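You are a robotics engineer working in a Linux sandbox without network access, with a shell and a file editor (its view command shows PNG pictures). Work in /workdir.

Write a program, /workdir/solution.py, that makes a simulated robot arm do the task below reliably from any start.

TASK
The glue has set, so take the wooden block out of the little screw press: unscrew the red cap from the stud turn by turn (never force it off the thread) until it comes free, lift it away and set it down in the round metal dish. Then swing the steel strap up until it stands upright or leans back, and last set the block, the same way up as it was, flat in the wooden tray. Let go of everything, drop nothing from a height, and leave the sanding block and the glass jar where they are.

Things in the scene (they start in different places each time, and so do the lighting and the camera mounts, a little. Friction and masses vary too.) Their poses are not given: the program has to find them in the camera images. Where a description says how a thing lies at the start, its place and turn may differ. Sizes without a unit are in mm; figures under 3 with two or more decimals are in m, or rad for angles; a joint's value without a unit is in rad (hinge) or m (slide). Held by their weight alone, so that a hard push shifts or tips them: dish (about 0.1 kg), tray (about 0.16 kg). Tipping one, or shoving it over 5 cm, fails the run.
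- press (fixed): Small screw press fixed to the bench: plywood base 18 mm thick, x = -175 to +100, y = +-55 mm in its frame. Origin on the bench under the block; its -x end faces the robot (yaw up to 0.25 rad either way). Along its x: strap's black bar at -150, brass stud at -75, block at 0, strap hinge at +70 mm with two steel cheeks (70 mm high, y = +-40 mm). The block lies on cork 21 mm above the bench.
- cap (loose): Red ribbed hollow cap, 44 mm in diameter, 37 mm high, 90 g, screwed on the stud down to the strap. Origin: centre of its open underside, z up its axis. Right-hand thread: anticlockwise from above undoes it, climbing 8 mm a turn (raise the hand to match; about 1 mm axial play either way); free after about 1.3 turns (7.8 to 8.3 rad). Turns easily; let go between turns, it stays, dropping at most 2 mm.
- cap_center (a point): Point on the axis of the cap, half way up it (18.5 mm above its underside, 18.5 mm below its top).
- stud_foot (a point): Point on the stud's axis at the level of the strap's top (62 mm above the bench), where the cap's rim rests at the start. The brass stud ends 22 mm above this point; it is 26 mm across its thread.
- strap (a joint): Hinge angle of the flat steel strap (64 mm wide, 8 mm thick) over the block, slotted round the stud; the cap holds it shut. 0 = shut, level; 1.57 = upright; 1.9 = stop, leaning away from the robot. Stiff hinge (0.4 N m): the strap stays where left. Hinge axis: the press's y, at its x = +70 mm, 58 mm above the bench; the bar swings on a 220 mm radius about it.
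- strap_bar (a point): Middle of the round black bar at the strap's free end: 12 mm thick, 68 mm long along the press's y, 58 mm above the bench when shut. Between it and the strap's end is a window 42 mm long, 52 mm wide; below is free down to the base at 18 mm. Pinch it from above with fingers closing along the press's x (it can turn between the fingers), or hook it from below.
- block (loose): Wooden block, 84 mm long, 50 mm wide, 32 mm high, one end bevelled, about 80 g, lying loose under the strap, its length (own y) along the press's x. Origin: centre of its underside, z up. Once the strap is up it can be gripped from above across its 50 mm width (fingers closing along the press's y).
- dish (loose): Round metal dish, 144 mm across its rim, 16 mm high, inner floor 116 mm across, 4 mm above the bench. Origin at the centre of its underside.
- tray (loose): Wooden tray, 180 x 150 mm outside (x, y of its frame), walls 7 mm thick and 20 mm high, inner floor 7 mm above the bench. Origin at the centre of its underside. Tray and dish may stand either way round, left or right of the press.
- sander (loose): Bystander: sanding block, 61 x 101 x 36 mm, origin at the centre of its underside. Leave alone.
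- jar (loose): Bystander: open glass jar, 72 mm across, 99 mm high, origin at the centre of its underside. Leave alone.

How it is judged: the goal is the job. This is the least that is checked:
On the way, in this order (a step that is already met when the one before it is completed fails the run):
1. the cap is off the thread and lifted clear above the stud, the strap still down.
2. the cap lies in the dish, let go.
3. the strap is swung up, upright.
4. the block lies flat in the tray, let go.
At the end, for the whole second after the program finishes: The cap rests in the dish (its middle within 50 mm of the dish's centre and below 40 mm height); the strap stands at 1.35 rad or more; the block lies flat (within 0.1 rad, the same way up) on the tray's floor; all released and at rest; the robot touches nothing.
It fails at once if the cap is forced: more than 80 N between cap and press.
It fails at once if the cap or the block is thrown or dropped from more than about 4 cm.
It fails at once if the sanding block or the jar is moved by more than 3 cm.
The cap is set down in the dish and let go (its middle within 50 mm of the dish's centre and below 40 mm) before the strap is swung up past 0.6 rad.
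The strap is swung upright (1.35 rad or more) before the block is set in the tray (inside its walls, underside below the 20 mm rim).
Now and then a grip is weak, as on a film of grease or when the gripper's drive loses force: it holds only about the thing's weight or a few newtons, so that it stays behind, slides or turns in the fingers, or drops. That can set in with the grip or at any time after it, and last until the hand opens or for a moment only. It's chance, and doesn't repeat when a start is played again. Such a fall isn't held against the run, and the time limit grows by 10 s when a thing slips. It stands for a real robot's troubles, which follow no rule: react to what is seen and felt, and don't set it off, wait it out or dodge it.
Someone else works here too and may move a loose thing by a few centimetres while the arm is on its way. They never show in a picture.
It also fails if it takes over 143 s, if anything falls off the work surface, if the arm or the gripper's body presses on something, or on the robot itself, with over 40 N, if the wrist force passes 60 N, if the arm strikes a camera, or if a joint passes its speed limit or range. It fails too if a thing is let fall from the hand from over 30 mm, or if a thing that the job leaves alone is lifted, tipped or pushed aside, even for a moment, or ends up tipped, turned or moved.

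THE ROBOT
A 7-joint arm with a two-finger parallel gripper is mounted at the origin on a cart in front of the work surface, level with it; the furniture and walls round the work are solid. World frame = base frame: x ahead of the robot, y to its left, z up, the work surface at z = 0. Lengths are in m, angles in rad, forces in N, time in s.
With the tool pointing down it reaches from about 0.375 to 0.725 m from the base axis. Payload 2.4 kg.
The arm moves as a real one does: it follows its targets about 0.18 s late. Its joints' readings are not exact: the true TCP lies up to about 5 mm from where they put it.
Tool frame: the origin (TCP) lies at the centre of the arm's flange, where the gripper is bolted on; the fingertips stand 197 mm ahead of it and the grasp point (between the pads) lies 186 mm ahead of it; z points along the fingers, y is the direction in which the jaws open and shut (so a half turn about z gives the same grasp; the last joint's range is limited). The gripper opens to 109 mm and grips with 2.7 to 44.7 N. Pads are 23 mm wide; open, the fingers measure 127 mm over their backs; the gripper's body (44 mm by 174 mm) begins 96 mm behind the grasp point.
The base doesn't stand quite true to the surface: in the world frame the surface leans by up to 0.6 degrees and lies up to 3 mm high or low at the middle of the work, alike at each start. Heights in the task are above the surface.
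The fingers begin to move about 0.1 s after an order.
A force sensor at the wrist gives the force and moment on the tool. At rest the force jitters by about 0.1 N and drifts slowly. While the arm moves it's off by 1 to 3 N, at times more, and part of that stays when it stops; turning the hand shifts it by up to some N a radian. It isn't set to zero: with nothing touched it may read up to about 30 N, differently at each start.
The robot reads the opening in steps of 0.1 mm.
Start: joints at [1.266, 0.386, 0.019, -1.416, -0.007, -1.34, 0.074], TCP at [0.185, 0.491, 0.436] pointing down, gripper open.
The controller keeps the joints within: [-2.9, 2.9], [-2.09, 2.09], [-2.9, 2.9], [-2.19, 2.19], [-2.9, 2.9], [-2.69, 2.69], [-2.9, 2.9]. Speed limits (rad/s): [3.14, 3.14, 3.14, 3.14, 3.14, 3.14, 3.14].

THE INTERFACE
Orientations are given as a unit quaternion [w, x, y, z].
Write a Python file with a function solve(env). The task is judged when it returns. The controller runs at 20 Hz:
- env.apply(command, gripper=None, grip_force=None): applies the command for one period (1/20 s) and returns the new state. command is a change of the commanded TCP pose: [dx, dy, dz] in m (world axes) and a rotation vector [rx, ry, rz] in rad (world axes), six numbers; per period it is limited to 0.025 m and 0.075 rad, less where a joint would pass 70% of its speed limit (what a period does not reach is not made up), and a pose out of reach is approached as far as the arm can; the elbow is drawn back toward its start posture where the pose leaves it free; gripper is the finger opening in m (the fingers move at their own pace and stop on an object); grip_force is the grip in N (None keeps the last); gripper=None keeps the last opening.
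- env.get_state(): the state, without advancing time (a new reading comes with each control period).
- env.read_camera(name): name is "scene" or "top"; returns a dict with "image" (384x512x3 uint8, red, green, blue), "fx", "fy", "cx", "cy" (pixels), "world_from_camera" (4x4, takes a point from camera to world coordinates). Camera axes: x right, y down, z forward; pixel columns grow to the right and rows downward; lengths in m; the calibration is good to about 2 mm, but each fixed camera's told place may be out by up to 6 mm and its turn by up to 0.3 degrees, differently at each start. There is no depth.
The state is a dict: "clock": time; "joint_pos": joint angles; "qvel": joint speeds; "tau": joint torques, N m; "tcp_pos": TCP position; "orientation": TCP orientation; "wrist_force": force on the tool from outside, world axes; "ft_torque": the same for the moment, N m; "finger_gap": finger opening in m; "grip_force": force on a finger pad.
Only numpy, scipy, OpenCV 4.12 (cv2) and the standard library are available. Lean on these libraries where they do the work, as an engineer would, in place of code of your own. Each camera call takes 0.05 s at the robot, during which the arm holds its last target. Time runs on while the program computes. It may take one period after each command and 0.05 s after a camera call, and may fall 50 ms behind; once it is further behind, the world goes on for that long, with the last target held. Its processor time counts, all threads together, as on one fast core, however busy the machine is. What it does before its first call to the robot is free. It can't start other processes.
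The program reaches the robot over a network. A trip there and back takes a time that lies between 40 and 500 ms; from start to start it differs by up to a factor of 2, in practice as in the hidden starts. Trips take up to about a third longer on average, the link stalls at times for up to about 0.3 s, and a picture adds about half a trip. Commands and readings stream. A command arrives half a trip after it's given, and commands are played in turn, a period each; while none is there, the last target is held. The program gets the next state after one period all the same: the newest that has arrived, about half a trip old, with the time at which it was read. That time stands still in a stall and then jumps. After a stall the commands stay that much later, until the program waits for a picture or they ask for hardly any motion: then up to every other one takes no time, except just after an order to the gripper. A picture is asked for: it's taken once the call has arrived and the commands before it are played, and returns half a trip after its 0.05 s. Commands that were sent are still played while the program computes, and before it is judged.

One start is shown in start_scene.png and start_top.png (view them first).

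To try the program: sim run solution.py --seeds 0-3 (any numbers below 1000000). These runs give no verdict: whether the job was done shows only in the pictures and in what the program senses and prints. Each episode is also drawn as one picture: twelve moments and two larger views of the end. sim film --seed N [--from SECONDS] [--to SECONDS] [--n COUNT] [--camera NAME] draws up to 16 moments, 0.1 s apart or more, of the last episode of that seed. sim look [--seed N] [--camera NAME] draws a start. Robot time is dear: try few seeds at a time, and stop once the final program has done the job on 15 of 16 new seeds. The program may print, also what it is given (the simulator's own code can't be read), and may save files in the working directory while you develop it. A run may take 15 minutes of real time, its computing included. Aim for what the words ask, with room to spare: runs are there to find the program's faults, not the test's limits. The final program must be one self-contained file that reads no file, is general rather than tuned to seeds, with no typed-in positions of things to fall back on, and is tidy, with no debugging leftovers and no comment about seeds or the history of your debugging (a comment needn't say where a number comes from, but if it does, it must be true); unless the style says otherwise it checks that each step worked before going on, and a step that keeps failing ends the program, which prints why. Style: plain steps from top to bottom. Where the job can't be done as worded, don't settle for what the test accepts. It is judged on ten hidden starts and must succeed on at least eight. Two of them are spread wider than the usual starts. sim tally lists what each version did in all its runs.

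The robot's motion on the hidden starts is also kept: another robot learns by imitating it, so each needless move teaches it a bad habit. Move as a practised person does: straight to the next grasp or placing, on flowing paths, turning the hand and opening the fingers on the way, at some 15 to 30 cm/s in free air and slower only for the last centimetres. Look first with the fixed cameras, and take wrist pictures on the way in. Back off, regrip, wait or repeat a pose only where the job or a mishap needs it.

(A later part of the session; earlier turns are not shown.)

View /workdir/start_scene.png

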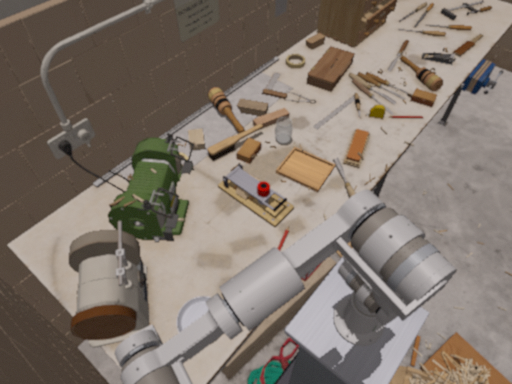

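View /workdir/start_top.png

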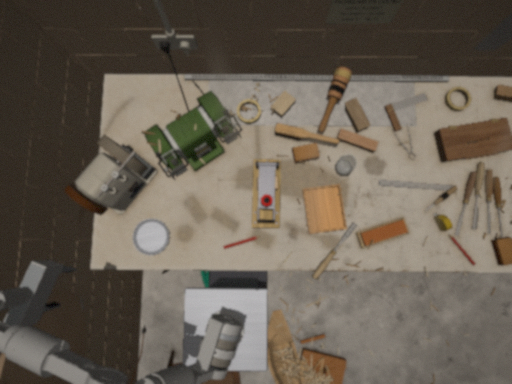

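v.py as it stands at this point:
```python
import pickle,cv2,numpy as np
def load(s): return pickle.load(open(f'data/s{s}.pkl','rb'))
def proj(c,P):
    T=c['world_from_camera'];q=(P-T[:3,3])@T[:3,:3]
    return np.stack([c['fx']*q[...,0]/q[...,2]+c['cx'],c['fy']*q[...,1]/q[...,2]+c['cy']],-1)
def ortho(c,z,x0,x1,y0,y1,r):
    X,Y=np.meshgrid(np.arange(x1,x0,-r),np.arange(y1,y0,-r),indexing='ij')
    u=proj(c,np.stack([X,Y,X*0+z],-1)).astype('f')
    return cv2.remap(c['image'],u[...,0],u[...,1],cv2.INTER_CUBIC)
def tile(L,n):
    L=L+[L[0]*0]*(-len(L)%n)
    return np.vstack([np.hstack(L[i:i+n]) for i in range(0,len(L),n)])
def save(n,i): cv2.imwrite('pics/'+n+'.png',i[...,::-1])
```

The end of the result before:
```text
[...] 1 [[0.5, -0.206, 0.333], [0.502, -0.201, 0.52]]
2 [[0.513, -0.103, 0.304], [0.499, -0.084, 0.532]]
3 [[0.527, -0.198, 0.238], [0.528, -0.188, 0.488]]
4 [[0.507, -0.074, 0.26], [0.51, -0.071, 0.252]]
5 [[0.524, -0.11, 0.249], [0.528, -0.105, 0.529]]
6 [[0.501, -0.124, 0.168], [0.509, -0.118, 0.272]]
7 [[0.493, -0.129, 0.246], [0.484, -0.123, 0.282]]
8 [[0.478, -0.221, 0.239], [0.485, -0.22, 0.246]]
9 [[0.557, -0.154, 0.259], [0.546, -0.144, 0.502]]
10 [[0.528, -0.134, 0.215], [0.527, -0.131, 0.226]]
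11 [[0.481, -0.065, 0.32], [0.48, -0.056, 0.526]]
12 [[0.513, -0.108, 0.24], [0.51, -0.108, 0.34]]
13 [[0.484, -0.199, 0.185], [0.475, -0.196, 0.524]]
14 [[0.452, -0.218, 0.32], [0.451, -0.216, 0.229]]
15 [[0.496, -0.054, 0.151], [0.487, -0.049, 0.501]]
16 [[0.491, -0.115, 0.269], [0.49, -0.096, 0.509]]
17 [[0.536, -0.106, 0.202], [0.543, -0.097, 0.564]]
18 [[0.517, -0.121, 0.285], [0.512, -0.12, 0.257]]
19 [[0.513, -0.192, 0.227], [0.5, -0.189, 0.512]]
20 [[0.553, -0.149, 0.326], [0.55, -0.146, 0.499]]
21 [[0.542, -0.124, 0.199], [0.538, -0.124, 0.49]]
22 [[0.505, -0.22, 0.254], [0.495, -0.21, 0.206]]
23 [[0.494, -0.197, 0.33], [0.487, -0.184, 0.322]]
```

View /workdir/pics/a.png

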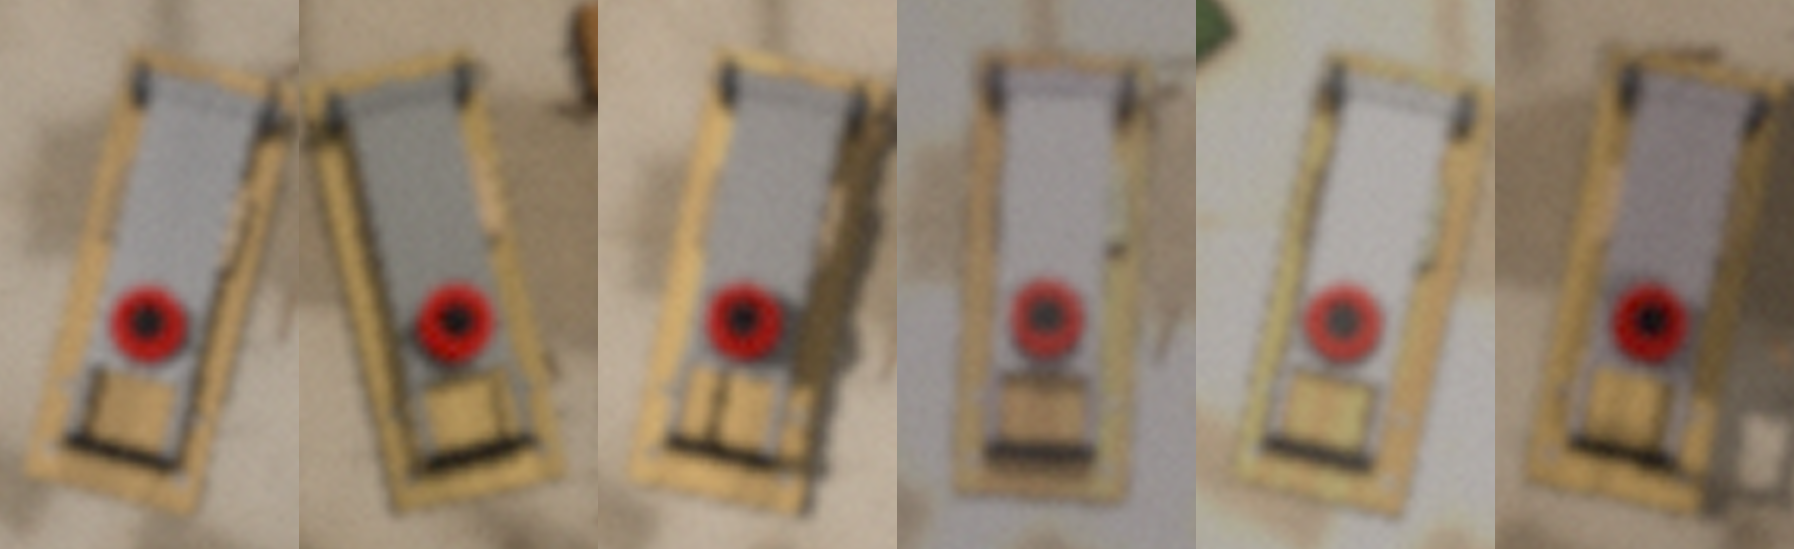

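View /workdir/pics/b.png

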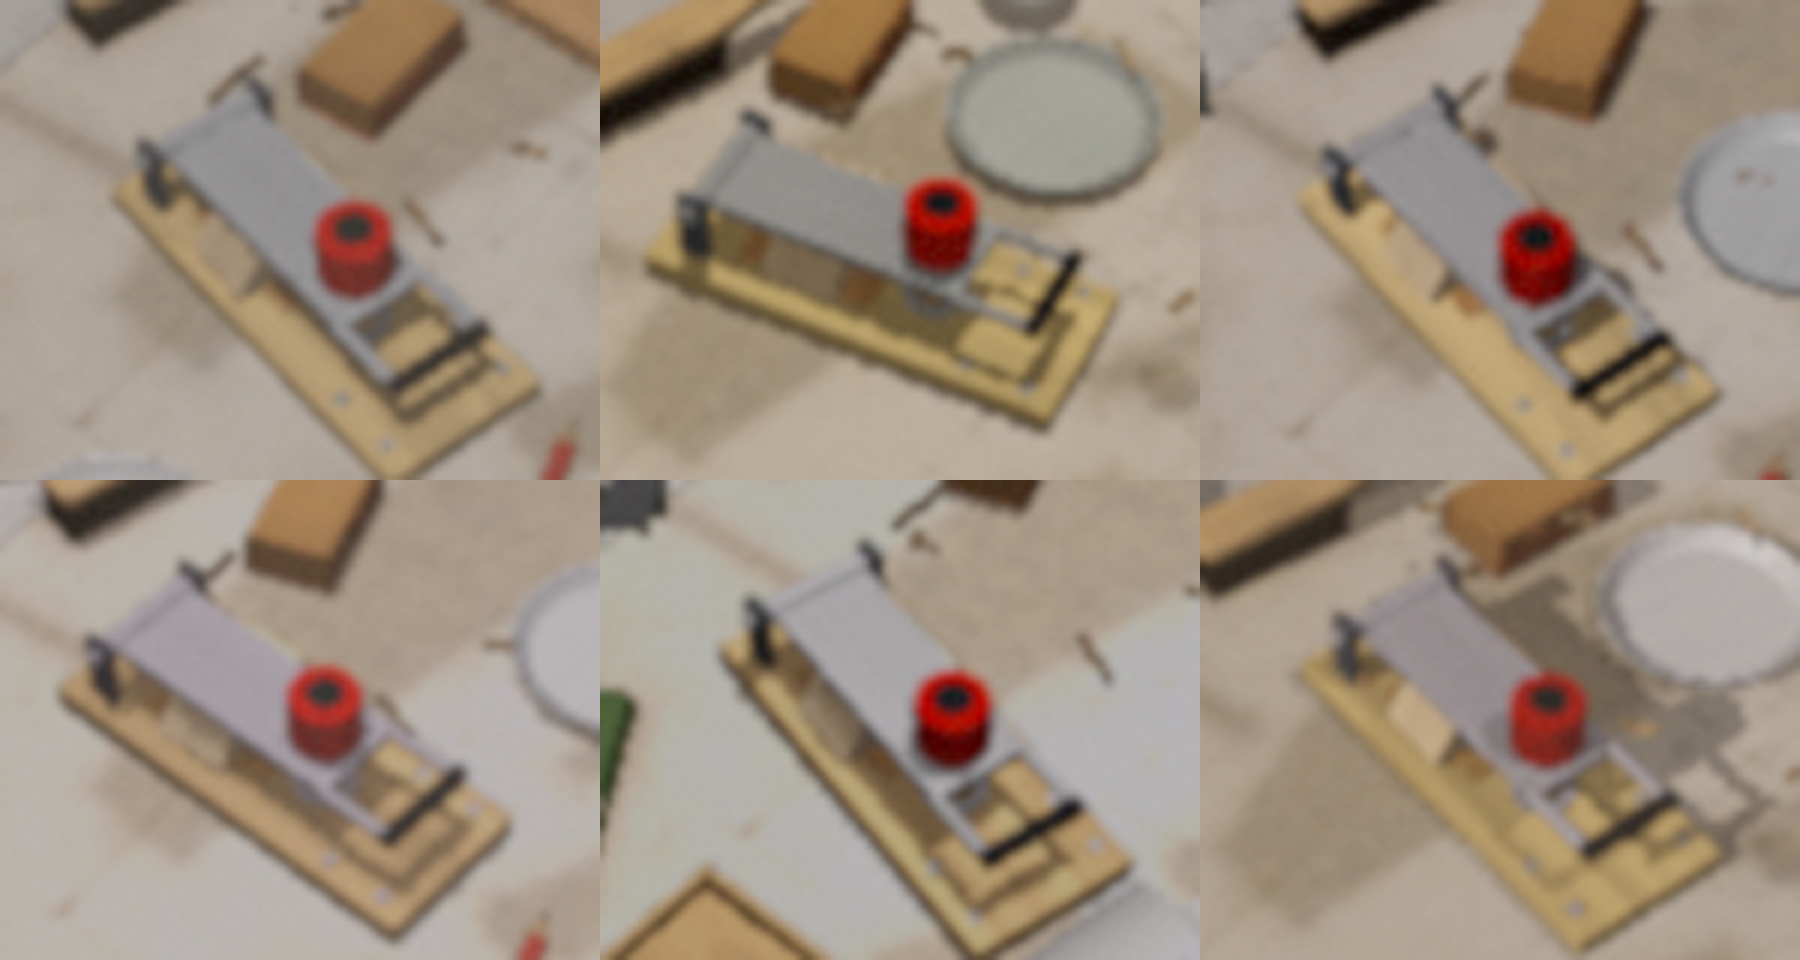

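```bash
cd /workdir; cat > vis.py <<'E'
import cv2
import numpy as np
from scipy.spatial.transform import Rotation

CAP_R, CAP_H, CAP_Z = 0.022, 0.037, 0.0805
STUD_X, HINGE_X, HINGE_Z, STRAP_R = -0.075, 0.070, 0.058, 0.220

def rot_z(a):
    c, s = np.cos(a), np.sin(a)
    return np.array([[c, -s, 0], [s, c, 0], [0, 0, 1.0]])

class View:
    def __init__(self, shot, shift=0):
        self.image = shot["image"].astype(np.float32)
        self.focal = np.array([shot["fx"], shot["fy"]])
        self.centre = np.array([shot["cx"], shot["cy"]])
        pose = np.asarray(shot["world_from_camera"])
        self.axes, self.eye = pose[:3, :3], pose[:3, 3] + shift
    def project(self, p):
        q = (p - self.eye) @ self.axes
        return q[..., :2] / q[..., 2:] * self.focal + self.centre
    def on_plane(self, px, z):
        ray = self.axes @ np.r_[(px - self.centre) / self.focal, 1]
        return self.eye + ray * (z - self.eye[2]) / ray[2]
    def sample(self, p, image=None):
        uv = self.project(p).astype(np.float32)
        return cv2.remap(self.image if image is None else image, uv, None, cv2.INTER_LINEAR, borderMode=cv2.BORDER_REPLICATE)

def grid(lo, hi, z, cell):
    x, y = np.meshgrid(np.arange(lo[0], hi[0], cell), np.arange(lo[1], hi[1], cell), indexing="ij")
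    return np.dstack([x, y, np.full_like(x, z)])

def redness(im):
    r, g, b = np.moveaxis(im, -1, 0)
    return (r - g - 1.5*np.abs(g - b)) / (r + g + b + 30)

LO,HI=(0.25,-0.6),(0.82,0.55)
def find_cap(view, z):
    pts = grid(LO, HI, z, 0.003)
    red = view.sample(pts, redness(view.image))
    blob = cv2.GaussianBlur(np.maximum(red,0), (0, 0), 4)
    peak = np.unravel_index(blob.argmax(), blob.shape)
    pts = grid(pts[peak] - 0.045, pts[peak] + 0.045, z, 0.0005)
    red = view.sample(pts, redness(view.image))
    hull = cv2.convexHull(pts[red > 0.45*np.percentile(red, 93)][:, :2].astype(np.float32)*1000)
    m = cv2.moments(hull)
    return np.array([m["m10"] / m["m00"]/1000, m["m01"] / m["m00"]/1000, z]), blob.max(), m['m00']

def press_yaw(view, cap):
    yaws = np.arange(-0.5, 0.5, 0.004)
    def at(points, im):
        p = np.array([(np.array(points) - [STUD_X, 0, CAP_Z]) @ rot_z(a).T + cap for a in yaws])
        return view.sample(p, im).mean(1)
    light = np.log(view.image.mean(2) + 10)
    ys = np.linspace(-0.03, 0.03, 9)
    bar = at([(x, y, HINGE_Z) for x in (-0.162, -0.138) for y in ys], light) - at([(-0.15, y, HINGE_Z) for y in ys], light)
    xs = (0.064, 0.07, 0.076)
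    ch = at([(x, y, 0.066) for x in xs for y in (-.052,-.026,.026,.052)], light) - at([(x, y, 0.066) for x in xs for y in (-.039,.039)], light)
    return yaws[(bar+ch).argmax()], yaws[bar.argmax()], yaws[ch.argmax()], bar.max(), ch.max()

CELL=0.003
def edge_field(view, pts):
    flat = cv2.GaussianBlur(np.log(view.sample(pts) + 15), (0, 0), 0.7)
    gx, gy = cv2.Sobel(flat, -1, 0, 1, scale=1/8), cv2.Sobel(flat, -1, 1, 0, scale=1/8)
    t = np.dstack([(gx*gx - gy*gy).sum(2), (2*gx*gy).sum(2), (gx*gx + gy*gy).sum(2)])
    t = cv2.GaussianBlur(t, (0, 0), 1.0)
    return t[..., :2] / (t[..., 2:] + 0.001)

def circle(r):
    a = np.linspace(0, 2*np.pi, 120, endpoint=False)
    return r*np.c_[np.cos(a), np.sin(a)], a
def rectangle(lx, ly):
    t = np.linspace(-0.46, 0.46, 30); e = np.full(30, 0.5)
    return np.r_[np.c_[e, t], np.c_[-e, t], np.c_[t, e], np.c_[t, -e]] * [lx, ly], np.repeat([0, np.pi/2], 60)
def match(view, outline, z, yaws, lo=LO, hi=HI):
    pts = grid(lo, hi, z, CELL); f = edge_field(view, pts)
    xy, normal = outline
    n = int(np.hypot(*xy.T).max()/CELL) + 2
    S=[]
    for yaw in yaws:
        ij = np.rint(xy @ rot_z(yaw)[:2, :2].T / CELL).astype(int) + n
        k = np.zeros((2*n+1, 2*n+1, 2), np.float32)
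        np.add.at(k, tuple(ij.T), np.c_[np.cos(2*(normal+yaw)), np.sin(2*(normal+yaw))]/len(xy))
        S.append(sum(cv2.filter2D(f[..., c], -1, k[..., c], borderType=cv2.BORDER_CONSTANT) for c in (0, 1)))
    S=np.array(S); a,i,j=np.unravel_index(S.argmax(),S.shape)
    far=np.linalg.norm(pts-pts[i,j],axis=2)>0.03
    return pts[i,j,0],pts[i,j,1],yaws[a],S.max(),S.max(0)[far].max()
E
cat > t2.py <<'E'
from v import load
from vis import *
import time
np.set_printoptions(precision=3,suppress=True,linewidth=200)
for s in range(24):
    d=load(s)
    for n in d:
        t=time.process_time()
        v=View(d[n]);c,b,a=find_cap(v,CAP_Z)
        print(s,n[:3],c[:2],'%.2f %d'%(b,a),np.array(press_yaw(v,c)),np.array(match(v,circle(.069),.014,[0])),np.array(match(v,rectangle(.176,.146),.018,np.arange(-1.57,1.57,.06))),'%.2f'%(time.process_time()-t))
E
python3 t2.py
```

```text
0 top [ 0.492 -0.107] 0.29 1492 [-0.244 -0.26  -0.24   0.729  0.352] [0.505 0.099 0.    0.699 0.449] [ 0.541 -0.438 -0.07   0.866  0.582] 0.58
0 sce [ 0.481 -0.107] 0.24 2324 [-0.232 -0.248 -0.224  0.629  0.365] [0.478 0.111 0.    0.601 0.416] [ 0.526 -0.435 -0.07   0.888  0.57 ] 0.49
1 top [ 0.503 -0.208] 0.32 1558 [0.228 0.232 0.228 0.809 0.351] [ 0.532 -0.375  0.     0.735  0.55 ] [ 0.433  0.153 -0.13   0.866  0.606] 0.50
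1 sce [ 0.508 -0.21 ] 0.50 2229 [0.232 0.232 0.232 0.983 0.413] [ 0.538 -0.366  0.     0.742  0.531] [ 0.448  0.153 -0.13   0.688  0.602] 0.51
2 top [ 0.516 -0.101] 0.30 1553 [-0.204 -0.192 -0.204  0.718  0.383] [ 0.466 -0.276  0.     0.72   0.458] [ 0.418  0.201 -0.01   0.889  0.547] 0.51
2 sce [ 0.506 -0.092] 0.52 2093 [-0.192 -0.22  -0.192  1.088  0.453] [ 0.454 -0.267  0.     0.632  0.435] [ 0.667  0.417 -0.67   0.572  0.486] 0.49
3 top [ 0.531 -0.2  ] 0.23 1569 [0.052 0.012 0.052 0.602 0.379] [0.433 0.249 0.    0.834 0.466] [ 0.487 -0.411  0.05   0.75   0.596] 0.48
3 sce [ 0.534 -0.197] 0.47 2195 [0.06  0.072 0.06  0.749 0.483] [0.442 0.249 0.    0.763 0.536] [ 0.487 -0.402  0.11   0.874  0.608] 0.49
4 top [ 0.509 -0.073] 0.25 1497 [-0.216 -0.232 -0.22   0.769  0.399] [0.421 0.195 0.    0.693 0.477] [ 0.445 -0.273 -0.13   0.794  0.598] 0.50
4 sce [ 0.515 -0.077] 0.24 2203 [-0.188 -0.212 -0.188  0.545  0.442] [0.427 0.189 0.    0.605 0.443] [ 0.445 -0.273 -0.13   0.916  0.633] 0.51
5 top [ 0.528 -0.111] 0.24 1532 [-0.108 -0.104 -0.108  0.698  0.386] [ 0.541 -0.396  0.     0.706  0.487] [0.367 0.261 0.05  0.874 0.592] 0.50
5 sce [ 0.534 -0.112] 0.51 2104 [-0.088 -0.1   -0.088  0.96   0.567] [ 0.55  -0.381  0.     0.719  0.5  ] [ 0.67   0.402 -0.67   0.638  0.569] 0.50
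6 top [ 0.506 -0.124] 0.16 1660 [-0.06  -0.056 -0.06   0.418  0.32 ] [ 0.421 -0.33   0.     0.615  0.412] [0.373 0.201 0.11  0.827 0.578] 0.49
6 sce [ 0.514 -0.123] 0.26 2337 [-0.044 -0.064 -0.044  0.604  0.435] [ 0.421 -0.309  0.     0.648  0.443] [ 0.67   0.408 -0.67   0.635  0.525] 0.51
7 top [ 0.496 -0.13 ] 0.24 1535 [-0.128 -0.128 -0.128  0.71   0.471] [ 0.511 -0.456  0.     0.776  0.488] [0.463 0.198 0.05  0.872 0.59 ] 0.50
7 sce [ 0.488 -0.128] 0.27 2181 [-0.12  -0.132 -0.112  0.624  0.391] [ 0.502 -0.447  0.     0.739  0.478] [ 0.667  0.408 -0.67   0.603  0.582] 0.51
8 top [ 0.48  -0.223] 0.23 1470 [0.048 0.02  0.052 0.673 0.393] [ 0.568 -0.414  0.     0.525  0.45 ] [0.46  0.081 0.05  0.822 0.591] 0.49
8 sce [ 0.489 -0.226] 0.23 2328 [0.064 0.044 0.072 0.522 0.274] [ 0.559 -0.405  0.     0.539  0.416] [ 0.475  0.087 -0.01   0.777  0.608] 0.50
9 top [ 0.562 -0.154] 0.25 1565 [0.136 0.152 0.136 0.565 0.413] [0.412 0.24  0.    0.833 0.534] [ 0.484 -0.399 -0.07   0.882  0.568] 0.50
9 sce [ 0.553 -0.151] 0.49 2126 [0.152 0.152 0.152 1.122 0.351] [ 0.664 -0.333  0.     0.58   0.481] [ 0.472 -0.39  -0.07   0.928  0.64 ] 0.49
10 top [ 0.532 -0.135] 0.21 1656 [-0.176 -0.18  -0.176  0.534  0.26 ] [ 0.448 -0.306  0.     0.66   0.442] [ 0.379  0.279 -0.13   0.876  0.602] 0.49
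10 sce [ 0.532 -0.136] 0.21 2535 [-0.168 -0.168 -0.164  0.559  0.419] [ 0.448 -0.303  0.     0.677  0.515] [ 0.676  0.405 -0.67   0.595  0.586] 0.48
11 top [ 0.484 -0.063] 0.31 1439 [-0.236 -0.248 -0.236  0.714  0.388] [ 0.349 -0.303  0.     0.816  0.465] [0.403 0.213 0.11  0.911 0.56 ] 0.49
11 sce [ 0.487 -0.064] 0.51 2163 [-0.22  -0.22  -0.22   1.1    0.485] [ 0.364 -0.306  0.     0.753  0.477] [ 0.637 -0.249  1.31   0.518  0.513] 0.48
12 top [ 0.516 -0.109] 0.23 1460 [-0.204 -0.196 -0.204  0.722  0.386] [0.376 0.258 0.    0.678 0.481] [ 0.481 -0.309  0.05   0.816  0.598] 0.48
12 sce [ 0.517 -0.117] 0.33 2128 [-0.188 -0.196 -0.188  1.059  0.419] [ 0.514 -0.171  0.     0.472  0.469] [ 0.478 -0.312  0.11   0.902  0.624] 0.50
13 top [ 0.487 -0.201] 0.18 1517 [-0.116 -0.144 -0.116  0.489  0.315] [ 0.463 -0.396  0.     0.702  0.422] [0.451 0.141 0.11  0.843 0.581] 0.48
13 sce [ 0.481 -0.205] 0.51 2167 [-0.112 -0.148 -0.108  0.876  0.462] [ 0.454 -0.39   0.     0.716  0.448] [0.448 0.15  0.05  0.697 0.618] 0.49
14 top [ 0.453 -0.221] 0.31 1584 [0.188 0.18  0.192 0.685 0.287] [ 0.457 -0.387  0.     0.77   0.479] [0.418 0.195 0.17  0.864 0.607] 0.48
14 sce [ 0.455 -0.222] 0.22 2493 [0.2   0.172 0.2   0.608 0.256] [ 0.457 -0.384  0.     0.736  0.439] [ 0.67   0.408 -0.67   0.611  0.551] 0.48
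15 top [ 0.499 -0.053] 0.14 1613 [-0.236 -0.224 -0.236  0.506  0.348] [ 0.388 -0.348  0.     0.749  0.415] [ 0.475  0.147 -0.01   0.857  0.575] 0.48
15 sce [ 0.494 -0.058] 0.49 2045 [-0.22  -0.236 -0.22   0.987  0.569] [ 0.376 -0.327  0.     0.79   0.459] [ 0.478  0.15  -0.01   0.703  0.62 ] 0.48
16 top [ 0.495 -0.115] 0.26 1473 [-0.08  -0.072 -0.08   0.662  0.406] [ 0.373 -0.309  0.     0.809  0.492] [ 0.421  0.141 -0.07   0.897  0.582] 0.49
16 sce [ 0.497 -0.104] 0.50 2028 [-0.076 -0.084 -0.072  1.048  0.509] [ 0.37  -0.288  0.     0.835  0.584] [ 0.667  0.414 -0.67   0.606  0.579] 0.49
17 top [ 0.541 -0.105] 0.19 1610 [-0.208 -0.236 -0.208  0.418  0.34 ] [0.43  0.09  0.    0.717 0.421] [ 0.463 -0.342  0.17   0.78   0.562] 0.50
17 sce [ 0.551 -0.105] 0.55 2228 [-0.188 -0.184 -0.188  1.04   0.531] [0.439 0.087 0.    0.663 0.452] [ 0.472 -0.339  0.17   0.905  0.607] 0.49
18 top [ 0.52  -0.121] 0.27 1445 [-0.208 -0.204 -0.208  0.723  0.326] [ 0.439 -0.369  0.     0.678  0.472] [0.418 0.225 0.05  0.898 0.567] 0.48
18 sce [ 0.517 -0.126] 0.24 2305 [-0.2   -0.216 -0.2    0.64   0.448] [ 0.436 -0.366  0.     0.639  0.44 ] [ 0.667  0.405 -0.67   0.593  0.543] 0.47
19 top [ 0.515 -0.193] 0.22 1467 [0.06  0.06  0.06  0.611 0.357] [ 0.532 -0.396  0.     0.714  0.427] [ 0.409  0.129 -0.19   0.872  0.584] 0.46
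19 sce [ 0.507 -0.198] 0.50 2169 [0.06  0.044 0.06  1.011 0.505] [ 0.52  -0.402  0.     0.675  0.529] [ 0.394  0.126 -0.13   0.632  0.611] 0.47
20 top [ 0.555 -0.151] 0.32 1563 [ 0.012 -0.024  0.012  0.746  0.31 ] [0.508 0.195 0.    0.805 0.449] [ 0.466 -0.369 -0.07   0.839  0.625] 0.48
20 sce [ 0.557 -0.154] 0.48 2247 [0.02  0.016 0.02  0.908 0.488] [0.517 0.195 0.    0.829 0.452] [ 0.463 -0.369 -0.07   0.885  0.816] 0.48
21 top [ 0.546 -0.124] 0.19 1691 [-0.204 -0.176 -0.208  0.432  0.304] [ 0.523 -0.381  0.     0.772  0.57 ] [0.406 0.195 0.17  0.853 0.566] 0.46
21 sce [ 0.545 -0.132] 0.48 2168 [-0.2   -0.224 -0.196  0.954  0.554] [ 0.523 -0.372  0.     0.788  0.521] [ 0.67   0.405 -0.67   0.626  0.565] 0.48
22 top [ 0.507 -0.221] 0.25 1495 [0.08  0.08  0.08  0.728 0.407] [ 0.466 -0.405  0.     0.682  0.418] [ 0.433  0.189 -0.07   0.813  0.582] 0.46
22 sce [ 0.499 -0.215] 0.19 2272 [ 0.084  0.08  -0.468  0.481  0.216] [ 0.451 -0.39   0.     0.684  0.417] [ 0.664  0.405 -0.67   0.6    0.549] 0.48
23 top [ 0.497 -0.198] 0.32 1567 [-0.2   -0.192 -0.2    0.689  0.31 ] [ 0.517 -0.399  0.     0.806  0.458] [0.484 0.123 0.05  0.871 0.753] 0.46
23 sce [ 0.493 -0.194] 0.31 2542 [-0.188 -0.22  -0.188  0.719  0.398] [ 0.511 -0.39   0.     0.766  0.4  ] [0.478 0.126 0.05  0.868 0.485] 0.48
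```

```bash
cd /workdir; cat vis.py > e1.py; cat >> e1.py <<'E'
import pickle
def tool(yaw): return Rotation.from_euler('xz',[np.pi,yaw])
def solve(env):
    np.set_printoptions(precision=3,suppress=True,linewidth=200)
    V=[View(env.read_camera(n)) for n in('top','scene')]
    cap=np.mean([find_cap(v,CAP_Z)[0] for v in V],0)
    s=env.get_state(); R=Rotation.from_quat(s['orientation'],scalar_first=True)
    st=dict(p=s['tcp_pos'].copy(),R=R); log=[]
    m=R.as_matrix(); cur=np.r_[st['p']+m[:,2]*.186,np.arctan2(m[1,0],m[0,0])]
    def step(q,tag,g=None,f=None):
        R=tool(q[3]);p=q[:3]+[0,0,.186]
        s=env.apply(np.r_[p-st['p'],(R*st['R'].inv()).as_rotvec()],g,f);st.update(p=p,R=R);cur[:]=q
        log.append((tag,q.copy(),s));return s
    def go(q,T,tag,g=None,f=None):
        a=cur.copy();q=np.array(q);n=int(T*20)
        for i in range(1,n+1):
            u=i/n;step(a+(q-a)*(3*u*u-2*u**3),tag,g,f)
    try:
        go(np.r_[cap[:2],.14,-np.pi/2],3.2,'a',.08,4)
        go(np.r_[cap[:2],.085,-np.pi/2],1,'d')
        go(cur,1,'w'); f0=log[-1][2]['wrist_force']
        go(cur,2.5,'close',0,4)
        go(cur+[.003,0,0,0],.5,'x+');go(cur,1,'x+')
        go(cur+[-.006,0,0,0],1,'x-');go(cur,1,'x-')
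        go(cur+[.003,0,0,0],.5,'x0');go(cur,1,'f12',0,12)
        for i in range(50):
            f=log[-1][2]['wrist_force']-f0
            step(cur+np.r_[np.clip(f[:2]*1.5e-5,-3e-4,3e-4),0,0],'adm')
        go(cur+[0,0,.004,0],1,'z+');go(cur,1,'z+')
        go(cur+[0,0,-.005,0],1,'z-');go(cur,1,'z-')
        go(cur+[0,.003,0,0],.5,'y+');go(cur,1,'y+')
        go(cur,1,'open',.07)
        shots={n:env.read_camera(n) for n in('top','scene')}
        pickle.dump(shots,open('data/e1s.pkl','wb'))
    finally: pickle.dump((log,f0),open('data/e1.pkl','wb'))
E
sim run e1.py --seeds 0; cat > p1.py <<'E'
import pickle,numpy as np
from scipy.spatial.transform import Rotation
np.set_printoptions(precision=1,suppress=True,linewidth=200,floatmode='fixed')
log,f0=pickle.load(open('data/e1.pkl','rb'))
for i,(t,q,s) in enumerate(log):
    if i%4: continue
    m=Rotation.from_quat(s['orientation'],scalar_first=True).as_matrix();p=s['tcp_pos']+m[:,2]*.186
    print(i,t,'%.2f'%s['clock'],q[:3]*1e3,(p-q[:3])*1e3,s['wrist_force']-f0,s['ft_torque']*10,'%.1f %.1f q7 %.2f'%(s['finger_gap']*1e3,s['grip_force'],s['joint_pos'][6]))
E
python3 p1.py; ls pics
```

```text
seed 0: ran (25.06 s)
  peaks (forces smoothed over 0.04 s; joint_speed as a share of its limit): {'wrist_N': 20.58, 'joint_speed': 0.21}
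seed 0 drawn, picture: /workdir/pics/film_29_0.png
1 run
0 a 0.92 [184.0 490.8 248.6] [-0.2  0.4  0.1] [ 0.1 17.3  0.3] [ 2.8 -3.6 -1.2] 108.9 0.0 q7 0.08
4 a 1.13 [189.0 480.9 246.8] [-5.3 10.4  1.9] [ 0.1 17.2  0.3] [ 2.8 -3.6 -1.2] 108.9 0.0 q7 0.08
8 a 1.33 [200.1 459.1 242.8] [-16.0  32.1   6.2] [-0.5 17.3  0.2] [ 2.8 -3.4 -1.2] 106.5 0.0 q7 0.08
12 a 1.53 [216.2 427.2 237.0] [-28.3  58.0  11.6] [-0.3 17.9  0.1] [ 3.0 -3.5 -1.3] 82.5 0.0 q7 0.09
16 a 1.73 [236.6 387.0 229.7] [-42.9  83.4  16.2] [ 1.0 18.0 -0.1] [ 2.8 -3.6 -1.2] 80.0 0.0 q7 0.13
20 a 1.93 [260.2 340.3 221.2] [-51.7 101.9  19.7] [ 2.8 17.1  0.7] [ 2.6 -3.8 -1.3] 80.0 0.0 q7 0.21
24 a 2.13 [286.4 288.7 211.9] [-58.9 117.0  22.5] [ 2.5 16.4  0.9] [ 2.1 -4.1 -1.2] 80.0 0.0 q7 0.29
28 a 2.33 [314.0 234.1 202.0] [-64.0 127.8  24.6] [ 4.9 16.7  0.5] [ 1.4 -4.1 -1.2] 80.0 0.0 q7 0.39
32 a 2.52 [342.4 178.1 191.8] [-69.2 138.6  26.6] [ 4.7 13.0 -0.2] [ 0.9 -4.2 -1.2] 80.0 0.0 q7 0.49
36 a 2.73 [370.5 122.6 181.7] [-67.9 136.7  26.2] [ 7.7 12.4 -1.6] [ 0.2 -4.0 -1.1] 80.0 0.0 q7 0.60
40 a 2.93 [397.5  69.3 172.0] [-66.7 134.9  26.9] [7.4 9.8 0.6] [-0.5 -3.7 -1.0] 80.0 0.0 q7 0.68
44 a 3.13 [422.5  19.9 163.0] [-63.6 129.0  25.9] [6.9 7.0 0.4] [-1.1 -3.4 -1.0] 80.0 0.0 q7 0.76
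48 a 3.33 [444.7 -23.8 155.1] [-61.3 117.9  22.9] [ 6.7  3.7 -0.7] [-1.4 -2.7 -0.8] 80.0 0.0 q7 0.82
52 a 3.53 [463.0 -60.1 148.5] [-52.8 103.6  20.4] [ 6.2  2.9 -1.5] [-1.6 -2.0 -0.6] 80.0 0.0 q7 0.88
56 a 3.72 [476.7 -87.1 143.6] [-44.9  87.9  17.7] [3.3 1.1 0.1] [-1.8 -1.4 -0.6] 80.0 0.0 q7 0.95
60 a 3.93 [ 484.9 -103.2  140.7] [-31.5  58.4  13.1] [ 1.5  1.3 -1.0] [-1.6 -0.9 -0.5] 80.0 0.0 q7 1.03
64 d 4.13 [ 486.8 -107.0  139.6] [-18.1  30.5   8.7] [ 1.3 -2.3  0.0] [-1.7 -0.6 -0.4] 80.0 0.0 q7 1.10
68 d 4.33 [ 486.8 -107.0  131.4] [-7.7 10.4 13.1] [-0.3 -0.4  0.1] [-1.7 -0.3 -0.4] 80.0 0.0 q7 1.15
72 d 4.53 [ 486.8 -107.0  116.6] [-1.9  1.5 25.2] [0.1 0.0 0.1] [-1.5 -0.3 -0.4] 80.0 0.0 q7 1.19
76 d 4.73 [ 486.8 -107.0  100.5] [ 0.9  0.2 36.6] [ 0.2 -0.5  0.7] [-1.4 -0.1 -0.4] 80.0 0.0 q7 1.21
80 d 4.93 [ 486.8 -107.0   88.3] [ 0.5  0.8 36.2] [0.4 0.5 0.5] [-1.3 -0.2 -0.4] 80.0 0.0 q7 1.22
84 w 5.12 [ 486.8 -107.0   85.0] [ 0.3  1.6 24.3] [-1.3 -0.3 -0.4] [-1.4 -0.1 -0.3] 80.0 0.0 q7 1.22
88 w 5.33 [ 486.8 -107.0   85.0] [-0.2  0.3  9.7] [-0.1 -0.2 -0.3] [-1.3 -0.1 -0.4] 80.0 0.0 q7 1.23
92 w 5.53 [ 486.8 -107.0   85.0] [-0.4 -0.1  2.5] [ 0.0 -0.5  0.2] [-1.4 -0.2 -0.4] 80.0 0.0 q7 1.24
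96 w 5.72 [ 486.8 -107.0   85.0] [-0.8 -0.2 -0.2] [ 0.0 -0.4  0.2] [-1.4 -0.3 -0.4] 80.0 0.0 q7 1.25
100 w 5.92 [ 486.8 -107.0   85.0] [-0.5 -0.2  0.4] [ 0.2 -0.2  0.4] [-1.4 -0.2 -0.3] 80.0 0.0 q7 1.26
104 close 6.12 [ 486.8 -107.0   85.0] [-0.4 -0.1  1.0] [-0.1 -0.1  0.0] [-1.4 -0.3 -0.3] 80.0 0.0 q7 1.27
108 close 6.33 [ 486.8 -107.0   85.0] [-0.3 -0.1  1.2] [ 0.0 -0.2  0.0] [-1.3 -0.3 -0.4] 80.0 0.0 q7 1.28
112 close 6.53 [ 486.8 -107.0   85.0] [-0.3 -0.1  1.2] [-0.1 -0.1 -0.1] [-1.4 -0.2 -0.3] 79.0 0.0 q7 1.29
116 close 6.73 [ 486.8 -107.0   85.0] [-0.3 -0.1  1.2] [ 0.1 -0.2  0.3] [-1.3 -0.2 -0.3] 52.0 0.0 q7 1.30
120 close 6.93 [ 486.8 -107.0   85.0] [-0.3 -0.1  1.2] [ 0.0 -0.1  0.1] [-1.3 -0.5 -0.3] 44.0 4.0 q7 1.31
124 close 7.12 [ 486.8 -107.0   85.0] [-0.3 -0.1  1.2] [-0.1 -0.3 -0.0] [-1.2 -0.4 -0.4] 44.0 4.0 q7 1.31
128 close 7.33 [ 486.8 -107.0   85.0] [-0.3 -0.1  1.2] [0.1 0.1 0.1] [-1.2 -0.5 -0.3] 44.0 4.0 q7 1.32
132 close 7.53 [ 486.8 -107.0   85.0] [-0.3 -0.1  1.2] [ 0.0  0.0 -0.1] [-1.1 -0.5 -0.3] 44.0 4.0 q7 1.33
136 close 7.73 [ 486.8 -107.0   85.0] [-0.3 -0.1  1.2] [0.1 0.1 0.1] [-1.0 -0.6 -0.4] 44.0 4.0 q7 1.33
140 close 7.93 [ 486.8 -107.0   85.0] [-0.3 -0.1  1.2] [ 0.2  0.1 -0.2] [-1.1 -0.5 -0.4] 44.0 4.0 q7 1.34
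144 close 8.13 [ 486.8 -107.0   85.0] [-0.3 -0.1  1.2] [ 0.2 -0.0 -0.4] [-1.1 -0.5 -0.4] 44.0 4.0 q7 1.34
148 close 8.32 [ 486.8 -107.0   85.0] [-0.3 -0.1  1.2] [ 0.1 -0.2 -0.1] [-1.0 -0.5 -0.4] 44.0 4.0 q7 1.35
152 close 8.53 [ 486.8 -107.0   85.0] [-0.3 -0.1  1.2] [-0.2  0.0 -0.1] [-1.0 -0.4 -0.3] 44.0 4.0 q7 1.35
156 x+ 8.72 [ 487.4 -107.0   85.0] [-1.0 -0.1  1.2] [ 0.1  0.1 -0.1] [-1.1 -0.4 -0.3] 44.0 4.0 q7 1.36
160 x+ 8.93 [ 489.1 -107.0   85.0] [-2.7 -0.1  1.2] [-0.0 -0.0  0.1] [-1.0 -0.3 -0.3] 44.0 4.0 q7 1.36
164 x+ 9.12 [ 489.8 -107.0   85.0] [-3.3 -0.1  1.2] [-0.1  0.1  0.8] [-1.1 -0.2 -0.4] 44.0 4.0 q7 1.36
168 x+ 9.32 [ 489.8 -107.0   85.0] [-3.3 -0.1  1.2] [-0.2 -0.1  1.8] [-1.4 -0.2 -0.3] 44.0 4.0 q7 1.37
172 x+ 9.53 [ 489.8 -107.0   85.0] [-1.5  0.1  1.5] [-0.0 -0.2 -1.0] [-1.4 -0.1 -0.4] 44.0 4.0 q7 1.37
176 x+ 9.73 [ 489.8 -107.0   85.0] [-1.3  0.1  1.4] [-1.4 -0.1 -0.6] [-1.0  2.6 -0.4] 44.0 4.0 q7 1.37
180 x+ 9.93 [ 489.8 -107.0   85.0] [-1.3  0.1  1.2] [-3.0  0.4  1.7] [-0.0  5.4 -0.4] 44.0 4.0 q7 1.38
184 x- 10.13 [ 489.7 -107.0   85.0] [-1.2  0.0  1.1] [-4.7  0.8  4.7] [ 1.2 10.0 -0.5] 44.1 4.0 q7 1.38
188 x- 10.33 [ 488.9 -107.0   85.0] [-0.3 -0.1  1.0] [-6.3  1.4  7.0] [ 2.0 13.9 -0.6] 44.1 4.0 q7 1.39
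192 x- 10.52 [ 487.2 -107.0   85.0] [ 1.4 -0.1  1.0] [-7.2  1.6  6.7] [ 2.2 15.5 -0.7] 44.1 4.0 q7 1.39
196 x- 10.73 [ 485.5 -107.0   85.0] [ 3.1 -0.1  1.0] [-5.9  1.1  5.5] [ 1.7 12.7 -0.6] 44.1 4.0 q7 1.39
200 x- 10.93 [ 484.2 -107.0   85.0] [ 4.3 -0.1  1.0] [-3.9  0.8  4.4] [ 1.1  9.3 -0.5] 44.0 4.0 q7 1.39
204 x- 11.13 [ 483.8 -107.0   85.0] [ 4.4 -0.2  1.2] [-0.5 -0.0  1.2] [-0.2  1.2 -0.5] 44.0 4.0 q7 1.39
208 x- 11.33 [ 483.8 -107.0   85.0] [ 3.1 -0.6  1.2] [-0.3 -0.4  0.3] [-1.3 -0.5 -0.4] 44.0 4.0 q7 1.39
212 x- 11.53 [ 483.8 -107.0   85.0] [ 1.1 -0.4  1.2] [ 0.7 -0.4 -0.2] [-1.7 -2.2 -0.4] 44.0 4.0 q7 1.39
216 x- 11.73 [ 483.8 -107.0   85.0] [ 1.0 -0.2  1.3] [ 2.4 -0.5 -1.2] [-2.2 -5.3 -0.4] 44.0 4.0 q7 1.39
220 x- 11.92 [ 483.8 -107.0   85.0] [ 0.9 -0.2  1.4] [ 3.5 -0.7 -1.4] [-2.4 -7.6 -0.4] 44.0 4.0 q7 1.39
224 x0 12.12 [ 483.9 -107.0   85.0] [ 0.7 -0.1  1.4] [ 4.5 -0.8 -1.6] [-2.5 -9.9 -0.4] 44.0 4.0 q7 1.39
228 x0 12.33 [ 485.3 -107.0   85.0] [-0.7 -0.0  1.5] [ 5.3 -0.5 -1.3] [ -2.4 -11.4  -0.5] 44.0 4.0 q7 1.39
232 x0 12.53 [ 486.7 -107.0   85.0] [-2.1 -0.0  1.5] [ 5.1 -0.6 -1.7] [ -2.4 -11.5  -0.4] 44.0 4.0 q7 1.40
236 f12 12.73 [ 486.8 -107.0   85.0] [-2.2 -0.0  1.5] [ 5.1 -0.6 -0.6] [ -2.5 -11.9  -0.4] 44.0 4.0 q7 1.40
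240 f12 12.93 [ 486.8 -107.0   85.0] [-2.2  0.2  1.8] [ 3.9 -0.6 -1.7] [-2.4 -9.1 -0.4] 44.0 4.0 q7 1.40
244 f12 13.12 [ 486.8 -107.0   85.0] [-2.0  0.0  1.9] [ 1.7 -0.4 -0.1] [-1.6 -4.2 -0.4] 43.8 12.0 q7 1.40
248 f12 13.33 [ 486.8 -107.0   85.0] [-1.9 -0.2  1.3] [ 0.3 -0.5  0.5] [-1.7 -1.2 -0.4] 43.8 12.0 q7 1.40
252 f12 13.53 [ 486.8 -107.0   85.0] [-1.8 -0.2  1.3] [-0.3 -0.6  1.5] [-1.8  0.2 -0.3] 43.8 12.0 q7 1.40
256 adm 13.73 [ 486.8 -107.0   85.0] [-1.6 -0.3  1.2] [-0.7 -0.2  1.9] [-1.3  1.6 -0.3] 43.8 12.0 q7 1.40
260 adm 13.93 [ 486.7 -107.0   85.0] [-0.9 -0.2  1.2] [-1.2 -0.0  3.5] [-1.2  2.8 -0.3] 43.8 12.0 q7 1.40
264 adm 14.12 [ 486.6 -107.0   85.0] [-0.5 -0.2  1.2] [-1.6  0.0  4.4] [-1.0  3.5 -0.3] 43.8 12.0 q7 1.40
268 adm 14.33 [ 486.5 -107.0   85.0] [-0.2 -0.2  1.2] [-1.9  0.0  5.4] [-0.8  4.8 -0.3] 43.8 12.0 q7 1.40
272 adm 14.52 [ 486.4 -107.0   85.0] [ 0.1 -0.2  1.1] [-2.1  0.1  6.0] [-0.8  4.9 -0.3] 43.8 12.0 q7 1.40
276 adm 14.73 [ 486.3 -107.0   85.0] [ 0.2 -0.2  1.1] [-2.0  0.1  6.6] [-0.5  5.4 -0.3] 43.8 12.0 q7 1.40
280 adm 14.93 [ 486.2 -107.0   85.0] [ 0.3 -0.2  1.1] [-2.3  0.2  7.0] [-0.3  6.1 -0.3] 43.8 12.0 q7 1.40
284 adm 15.12 [ 486.0 -107.0   85.0] [ 0.5 -0.3  1.1] [-2.7  0.3  7.6] [-0.2  6.7 -0.3] 43.8 12.0 q7 1.41
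288 adm 15.33 [ 485.9 -107.0   85.0] [ 0.8 -0.3  1.1] [-2.3  0.3  8.0] [-0.3  6.3 -0.3] 43.8 12.0 q7 1.41
292 adm 15.53 [ 485.7 -107.0   85.0] [ 0.9 -0.3  1.1] [-2.6  0.2  8.2] [-0.3  6.7 -0.4] 43.8 12.0 q7 1.41
296 adm 15.72 [ 485.6 -107.0   85.0] [ 1.1 -0.3  1.1] [-2.7  0.1  8.5] [-0.2  7.0 -0.5] 43.8 12.0 q7 1.41
300 adm 15.93 [ 485.4 -106.9   85.0] [ 1.2 -0.3  1.1] [-2.2  0.3  8.3] [-0.2  6.5 -0.4] 43.8 12.0 q7 1.41
304 z+ 16.12 [ 485.3 -106.9   85.0] [ 1.3 -0.4  1.1] [-2.1  0.2  7.8] [-0.2  6.0 -0.4] 43.8 12.0 q7 1.41
308 z+ 16.32 [ 485.3 -106.9   85.6] [ 1.3 -0.4  0.5] [-2.2  0.1  7.9] [-0.5  5.5 -0.3] 43.8 12.0 q7 1.41
312 z+ 16.53 [ 485.3 -106.9   86.7] [ 1.3 -0.4 -0.6] [-2.1  0.0  7.7] [-0.5  5.1 -0.4] 43.8 12.0 q7 1.41
316 z+ 16.73 [ 485.3 -106.9   87.9] [ 1.3 -0.3 -1.7] [-1.8  0.2  6.3] [-0.8  4.8 -0.3] 43.8 12.0 q7 1.41
320 z+ 16.93 [ 485.3 -106.9   88.8] [ 1.4 -0.2 -2.4] [-0.0 -0.6  1.5] [-1.8  0.3 -0.3] 43.8 12.0 q7 1.41
324 z+ 17.13 [ 485.3 -106.9   89.0] [ 0.9  0.4 -1.6] [-0.0 -0.0 -1.7] [-1.2 -0.7 -0.3] 43.8 12.0 q7 1.41
328 z+ 17.32 [ 485.3 -106.9   89.0] [ 0.4  0.5 -1.2] [  2.6  -0.8 -11.3] [-2.6 -6.4 -0.2] 43.8 11.9 q7 1.41
332 z+ 17.53 [ 485.3 -106.9   89.0] [-0.1  0.6 -0.9] [  5.2  -1.5 -19.6] [ -3.6 -11.5  -0.1] 43.8 11.9 q7 1.41
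336 z+ 17.73 [ 485.3 -106.9   89.0] [-0.2  0.6 -0.9] [  5.0  -1.4 -19.9] [ -3.5 -11.2  -0.2] 43.8 11.9 q7 1.41
340 z+ 17.93 [ 485.3 -106.9   89.0] [-0.2  0.6 -0.9] [  4.9  -1.4 -19.8] [ -3.4 -11.1  -0.1] 43.8 11.9 q7 1.41
344 z- 18.12 [ 485.3 -106.9   89.0] [-0.2  0.6 -0.8] [  5.0  -1.4 -19.8] [ -3.4 -11.1  -0.2] 43.8 11.9 q7 1.41
348 z- 18.32 [ 485.3 -106.9   88.2] [-0.2  0.6 -0.1] [  4.9  -1.6 -19.8] [ -3.5 -11.0  -0.1] 43.8 11.9 q7 1.41
352 z- 18.53 [ 485.3 -106.9   86.9] [-0.2  0.6  1.3] [  4.9  -1.5 -19.8] [ -3.4 -10.9  -0.1] 43.8 11.9 q7 1.41
356 z- 18.73 [ 485.3 -106.9   85.4] [-0.2  0.6  2.7] [  5.1  -1.2 -18.9] [ -3.4 -11.3  -0.2] 43.8 11.9 q7 1.41
360 z- 18.93 [ 485.3 -106.9   84.3] [-0.2  0.6  3.7] [  4.2  -0.8 -15.6] [-2.1 -9.3 -0.0] 43.8 11.9 q7 1.41
364 z- 19.12 [ 485.3 -106.9   84.0] [-0.2  0.6  3.9] [  2.7  -0.1 -10.3] [ 0.1 -6.2 -0.1] 43.8 11.9 q7 1.41
368 z- 19.32 [ 485.3 -106.9   84.0] [-0.2  0.5  3.6] [ 0.7  1.2 -5.0] [ 1.9 -2.0 -0.3] 43.8 12.0 q7 1.41
372 z- 19.53 [ 485.3 -106.9   84.0] [-0.2 -0.3  3.3] [-0.1  0.3 -2.1] [ 0.0 -0.3 -0.4] 43.8 12.0 q7 1.41
376 z- 19.73 [ 485.3 -106.9   84.0] [ 0.2 -1.0  2.4] [ 0.1 -0.1 -0.0] [-1.4 -0.4 -0.3] 43.8 12.0 q7 1.41
380 z- 19.93 [ 485.3 -106.9   84.0] [ 0.2 -1.1  2.3] [ 0.3 -0.2  4.7] [-1.5 -0.1 -0.4] 43.8 12.0 q7 1.41
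384 y+ 20.13 [ 485.3 -106.8   84.0] [ 0.2 -1.2  2.2] [ 0.2 -0.4  6.5] [-1.9  0.3 -0.3] 43.8 12.0 q7 1.41
388 y+ 20.33 [ 485.3 -105.4   84.0] [ 0.2 -2.6  2.2] [ 0.3 -0.3  6.5] [-1.9  0.3 -0.3] 43.8 12.0 q7 1.41
392 y+ 20.52 [ 485.3 -104.0   84.0] [ 0.2 -4.0  2.2] [ 0.4 -0.4  6.5] [-1.9  0.2 -0.3] 43.8 12.0 q7 1.41
396 y+ 20.73 [ 485.3 -103.9   84.0] [ 0.2 -4.1  2.2] [-0.0 -0.3  6.3] [-1.9  0.5 -0.1] 43.8 12.0 q7 1.41
400 y+ 20.93 [ 485.3 -103.9   84.0] [ 0.2 -4.2  2.2] [ 0.2 -0.6  7.3] [-1.9  0.4 -0.2] 43.8 12.0 q7 1.41
404 y+ 21.13 [ 485.3 -103.9   84.0] [ 0.2 -4.2  2.2] [ 0.2 -0.4  7.9] [-2.0  0.5 -0.2] 43.8 12.0 q7 1.41
408 y+ 21.33 [ 485.3 -103.9   84.0] [ 0.2 -4.2  2.1] [ 0.5 -0.5  8.2] [-1.8  0.6 -0.2] 43.8 12.0 q7 1.42
412 y+ 21.53 [ 485.3 -103.9   84.0] [ 0.2 -4.2  2.1] [ 0.2 -0.2  8.3] [-2.0  0.6 -0.2] 43.8 12.0 q7 1.42
416 open 21.73 [ 485.3 -103.9   84.0] [ 0.2 -4.2  2.1] [ 0.2 -0.4  8.0] [-2.0  0.5 -0.1] 43.8 12.0 q7 1.42
420 open 21.93 [ 485.3 -103.9   84.0] [ 0.2 -4.2  2.1] [ 0.2 -0.4  8.3] [-2.0  0.6 -0.2] 43.8 12.0 q7 1.42
424 open 22.13 [ 485.3 -103.9   84.0] [-2.3 -3.0  1.0] [-0.2 -0.2  0.2] [-1.4 -0.1 -0.4] 57.4 0.0 q7 1.42
428 open 22.33 [ 485.3 -103.9   84.0] [-1.0 -1.1  1.0] [0.1 0.2 0.3] [-1.3 -0.2 -0.4] 69.8 0.0 q7 1.42
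432 open 22.53 [ 485.3 -103.9   84.0] [-0.2  1.0  1.0] [ 0.0 -0.1  0.4] [-1.4 -0.3 -0.4] 70.0 0.0 q7 1.42
a.png
b.png
film_29_0.png
look_1.png
look_2.png
look_3.png
o.png
```

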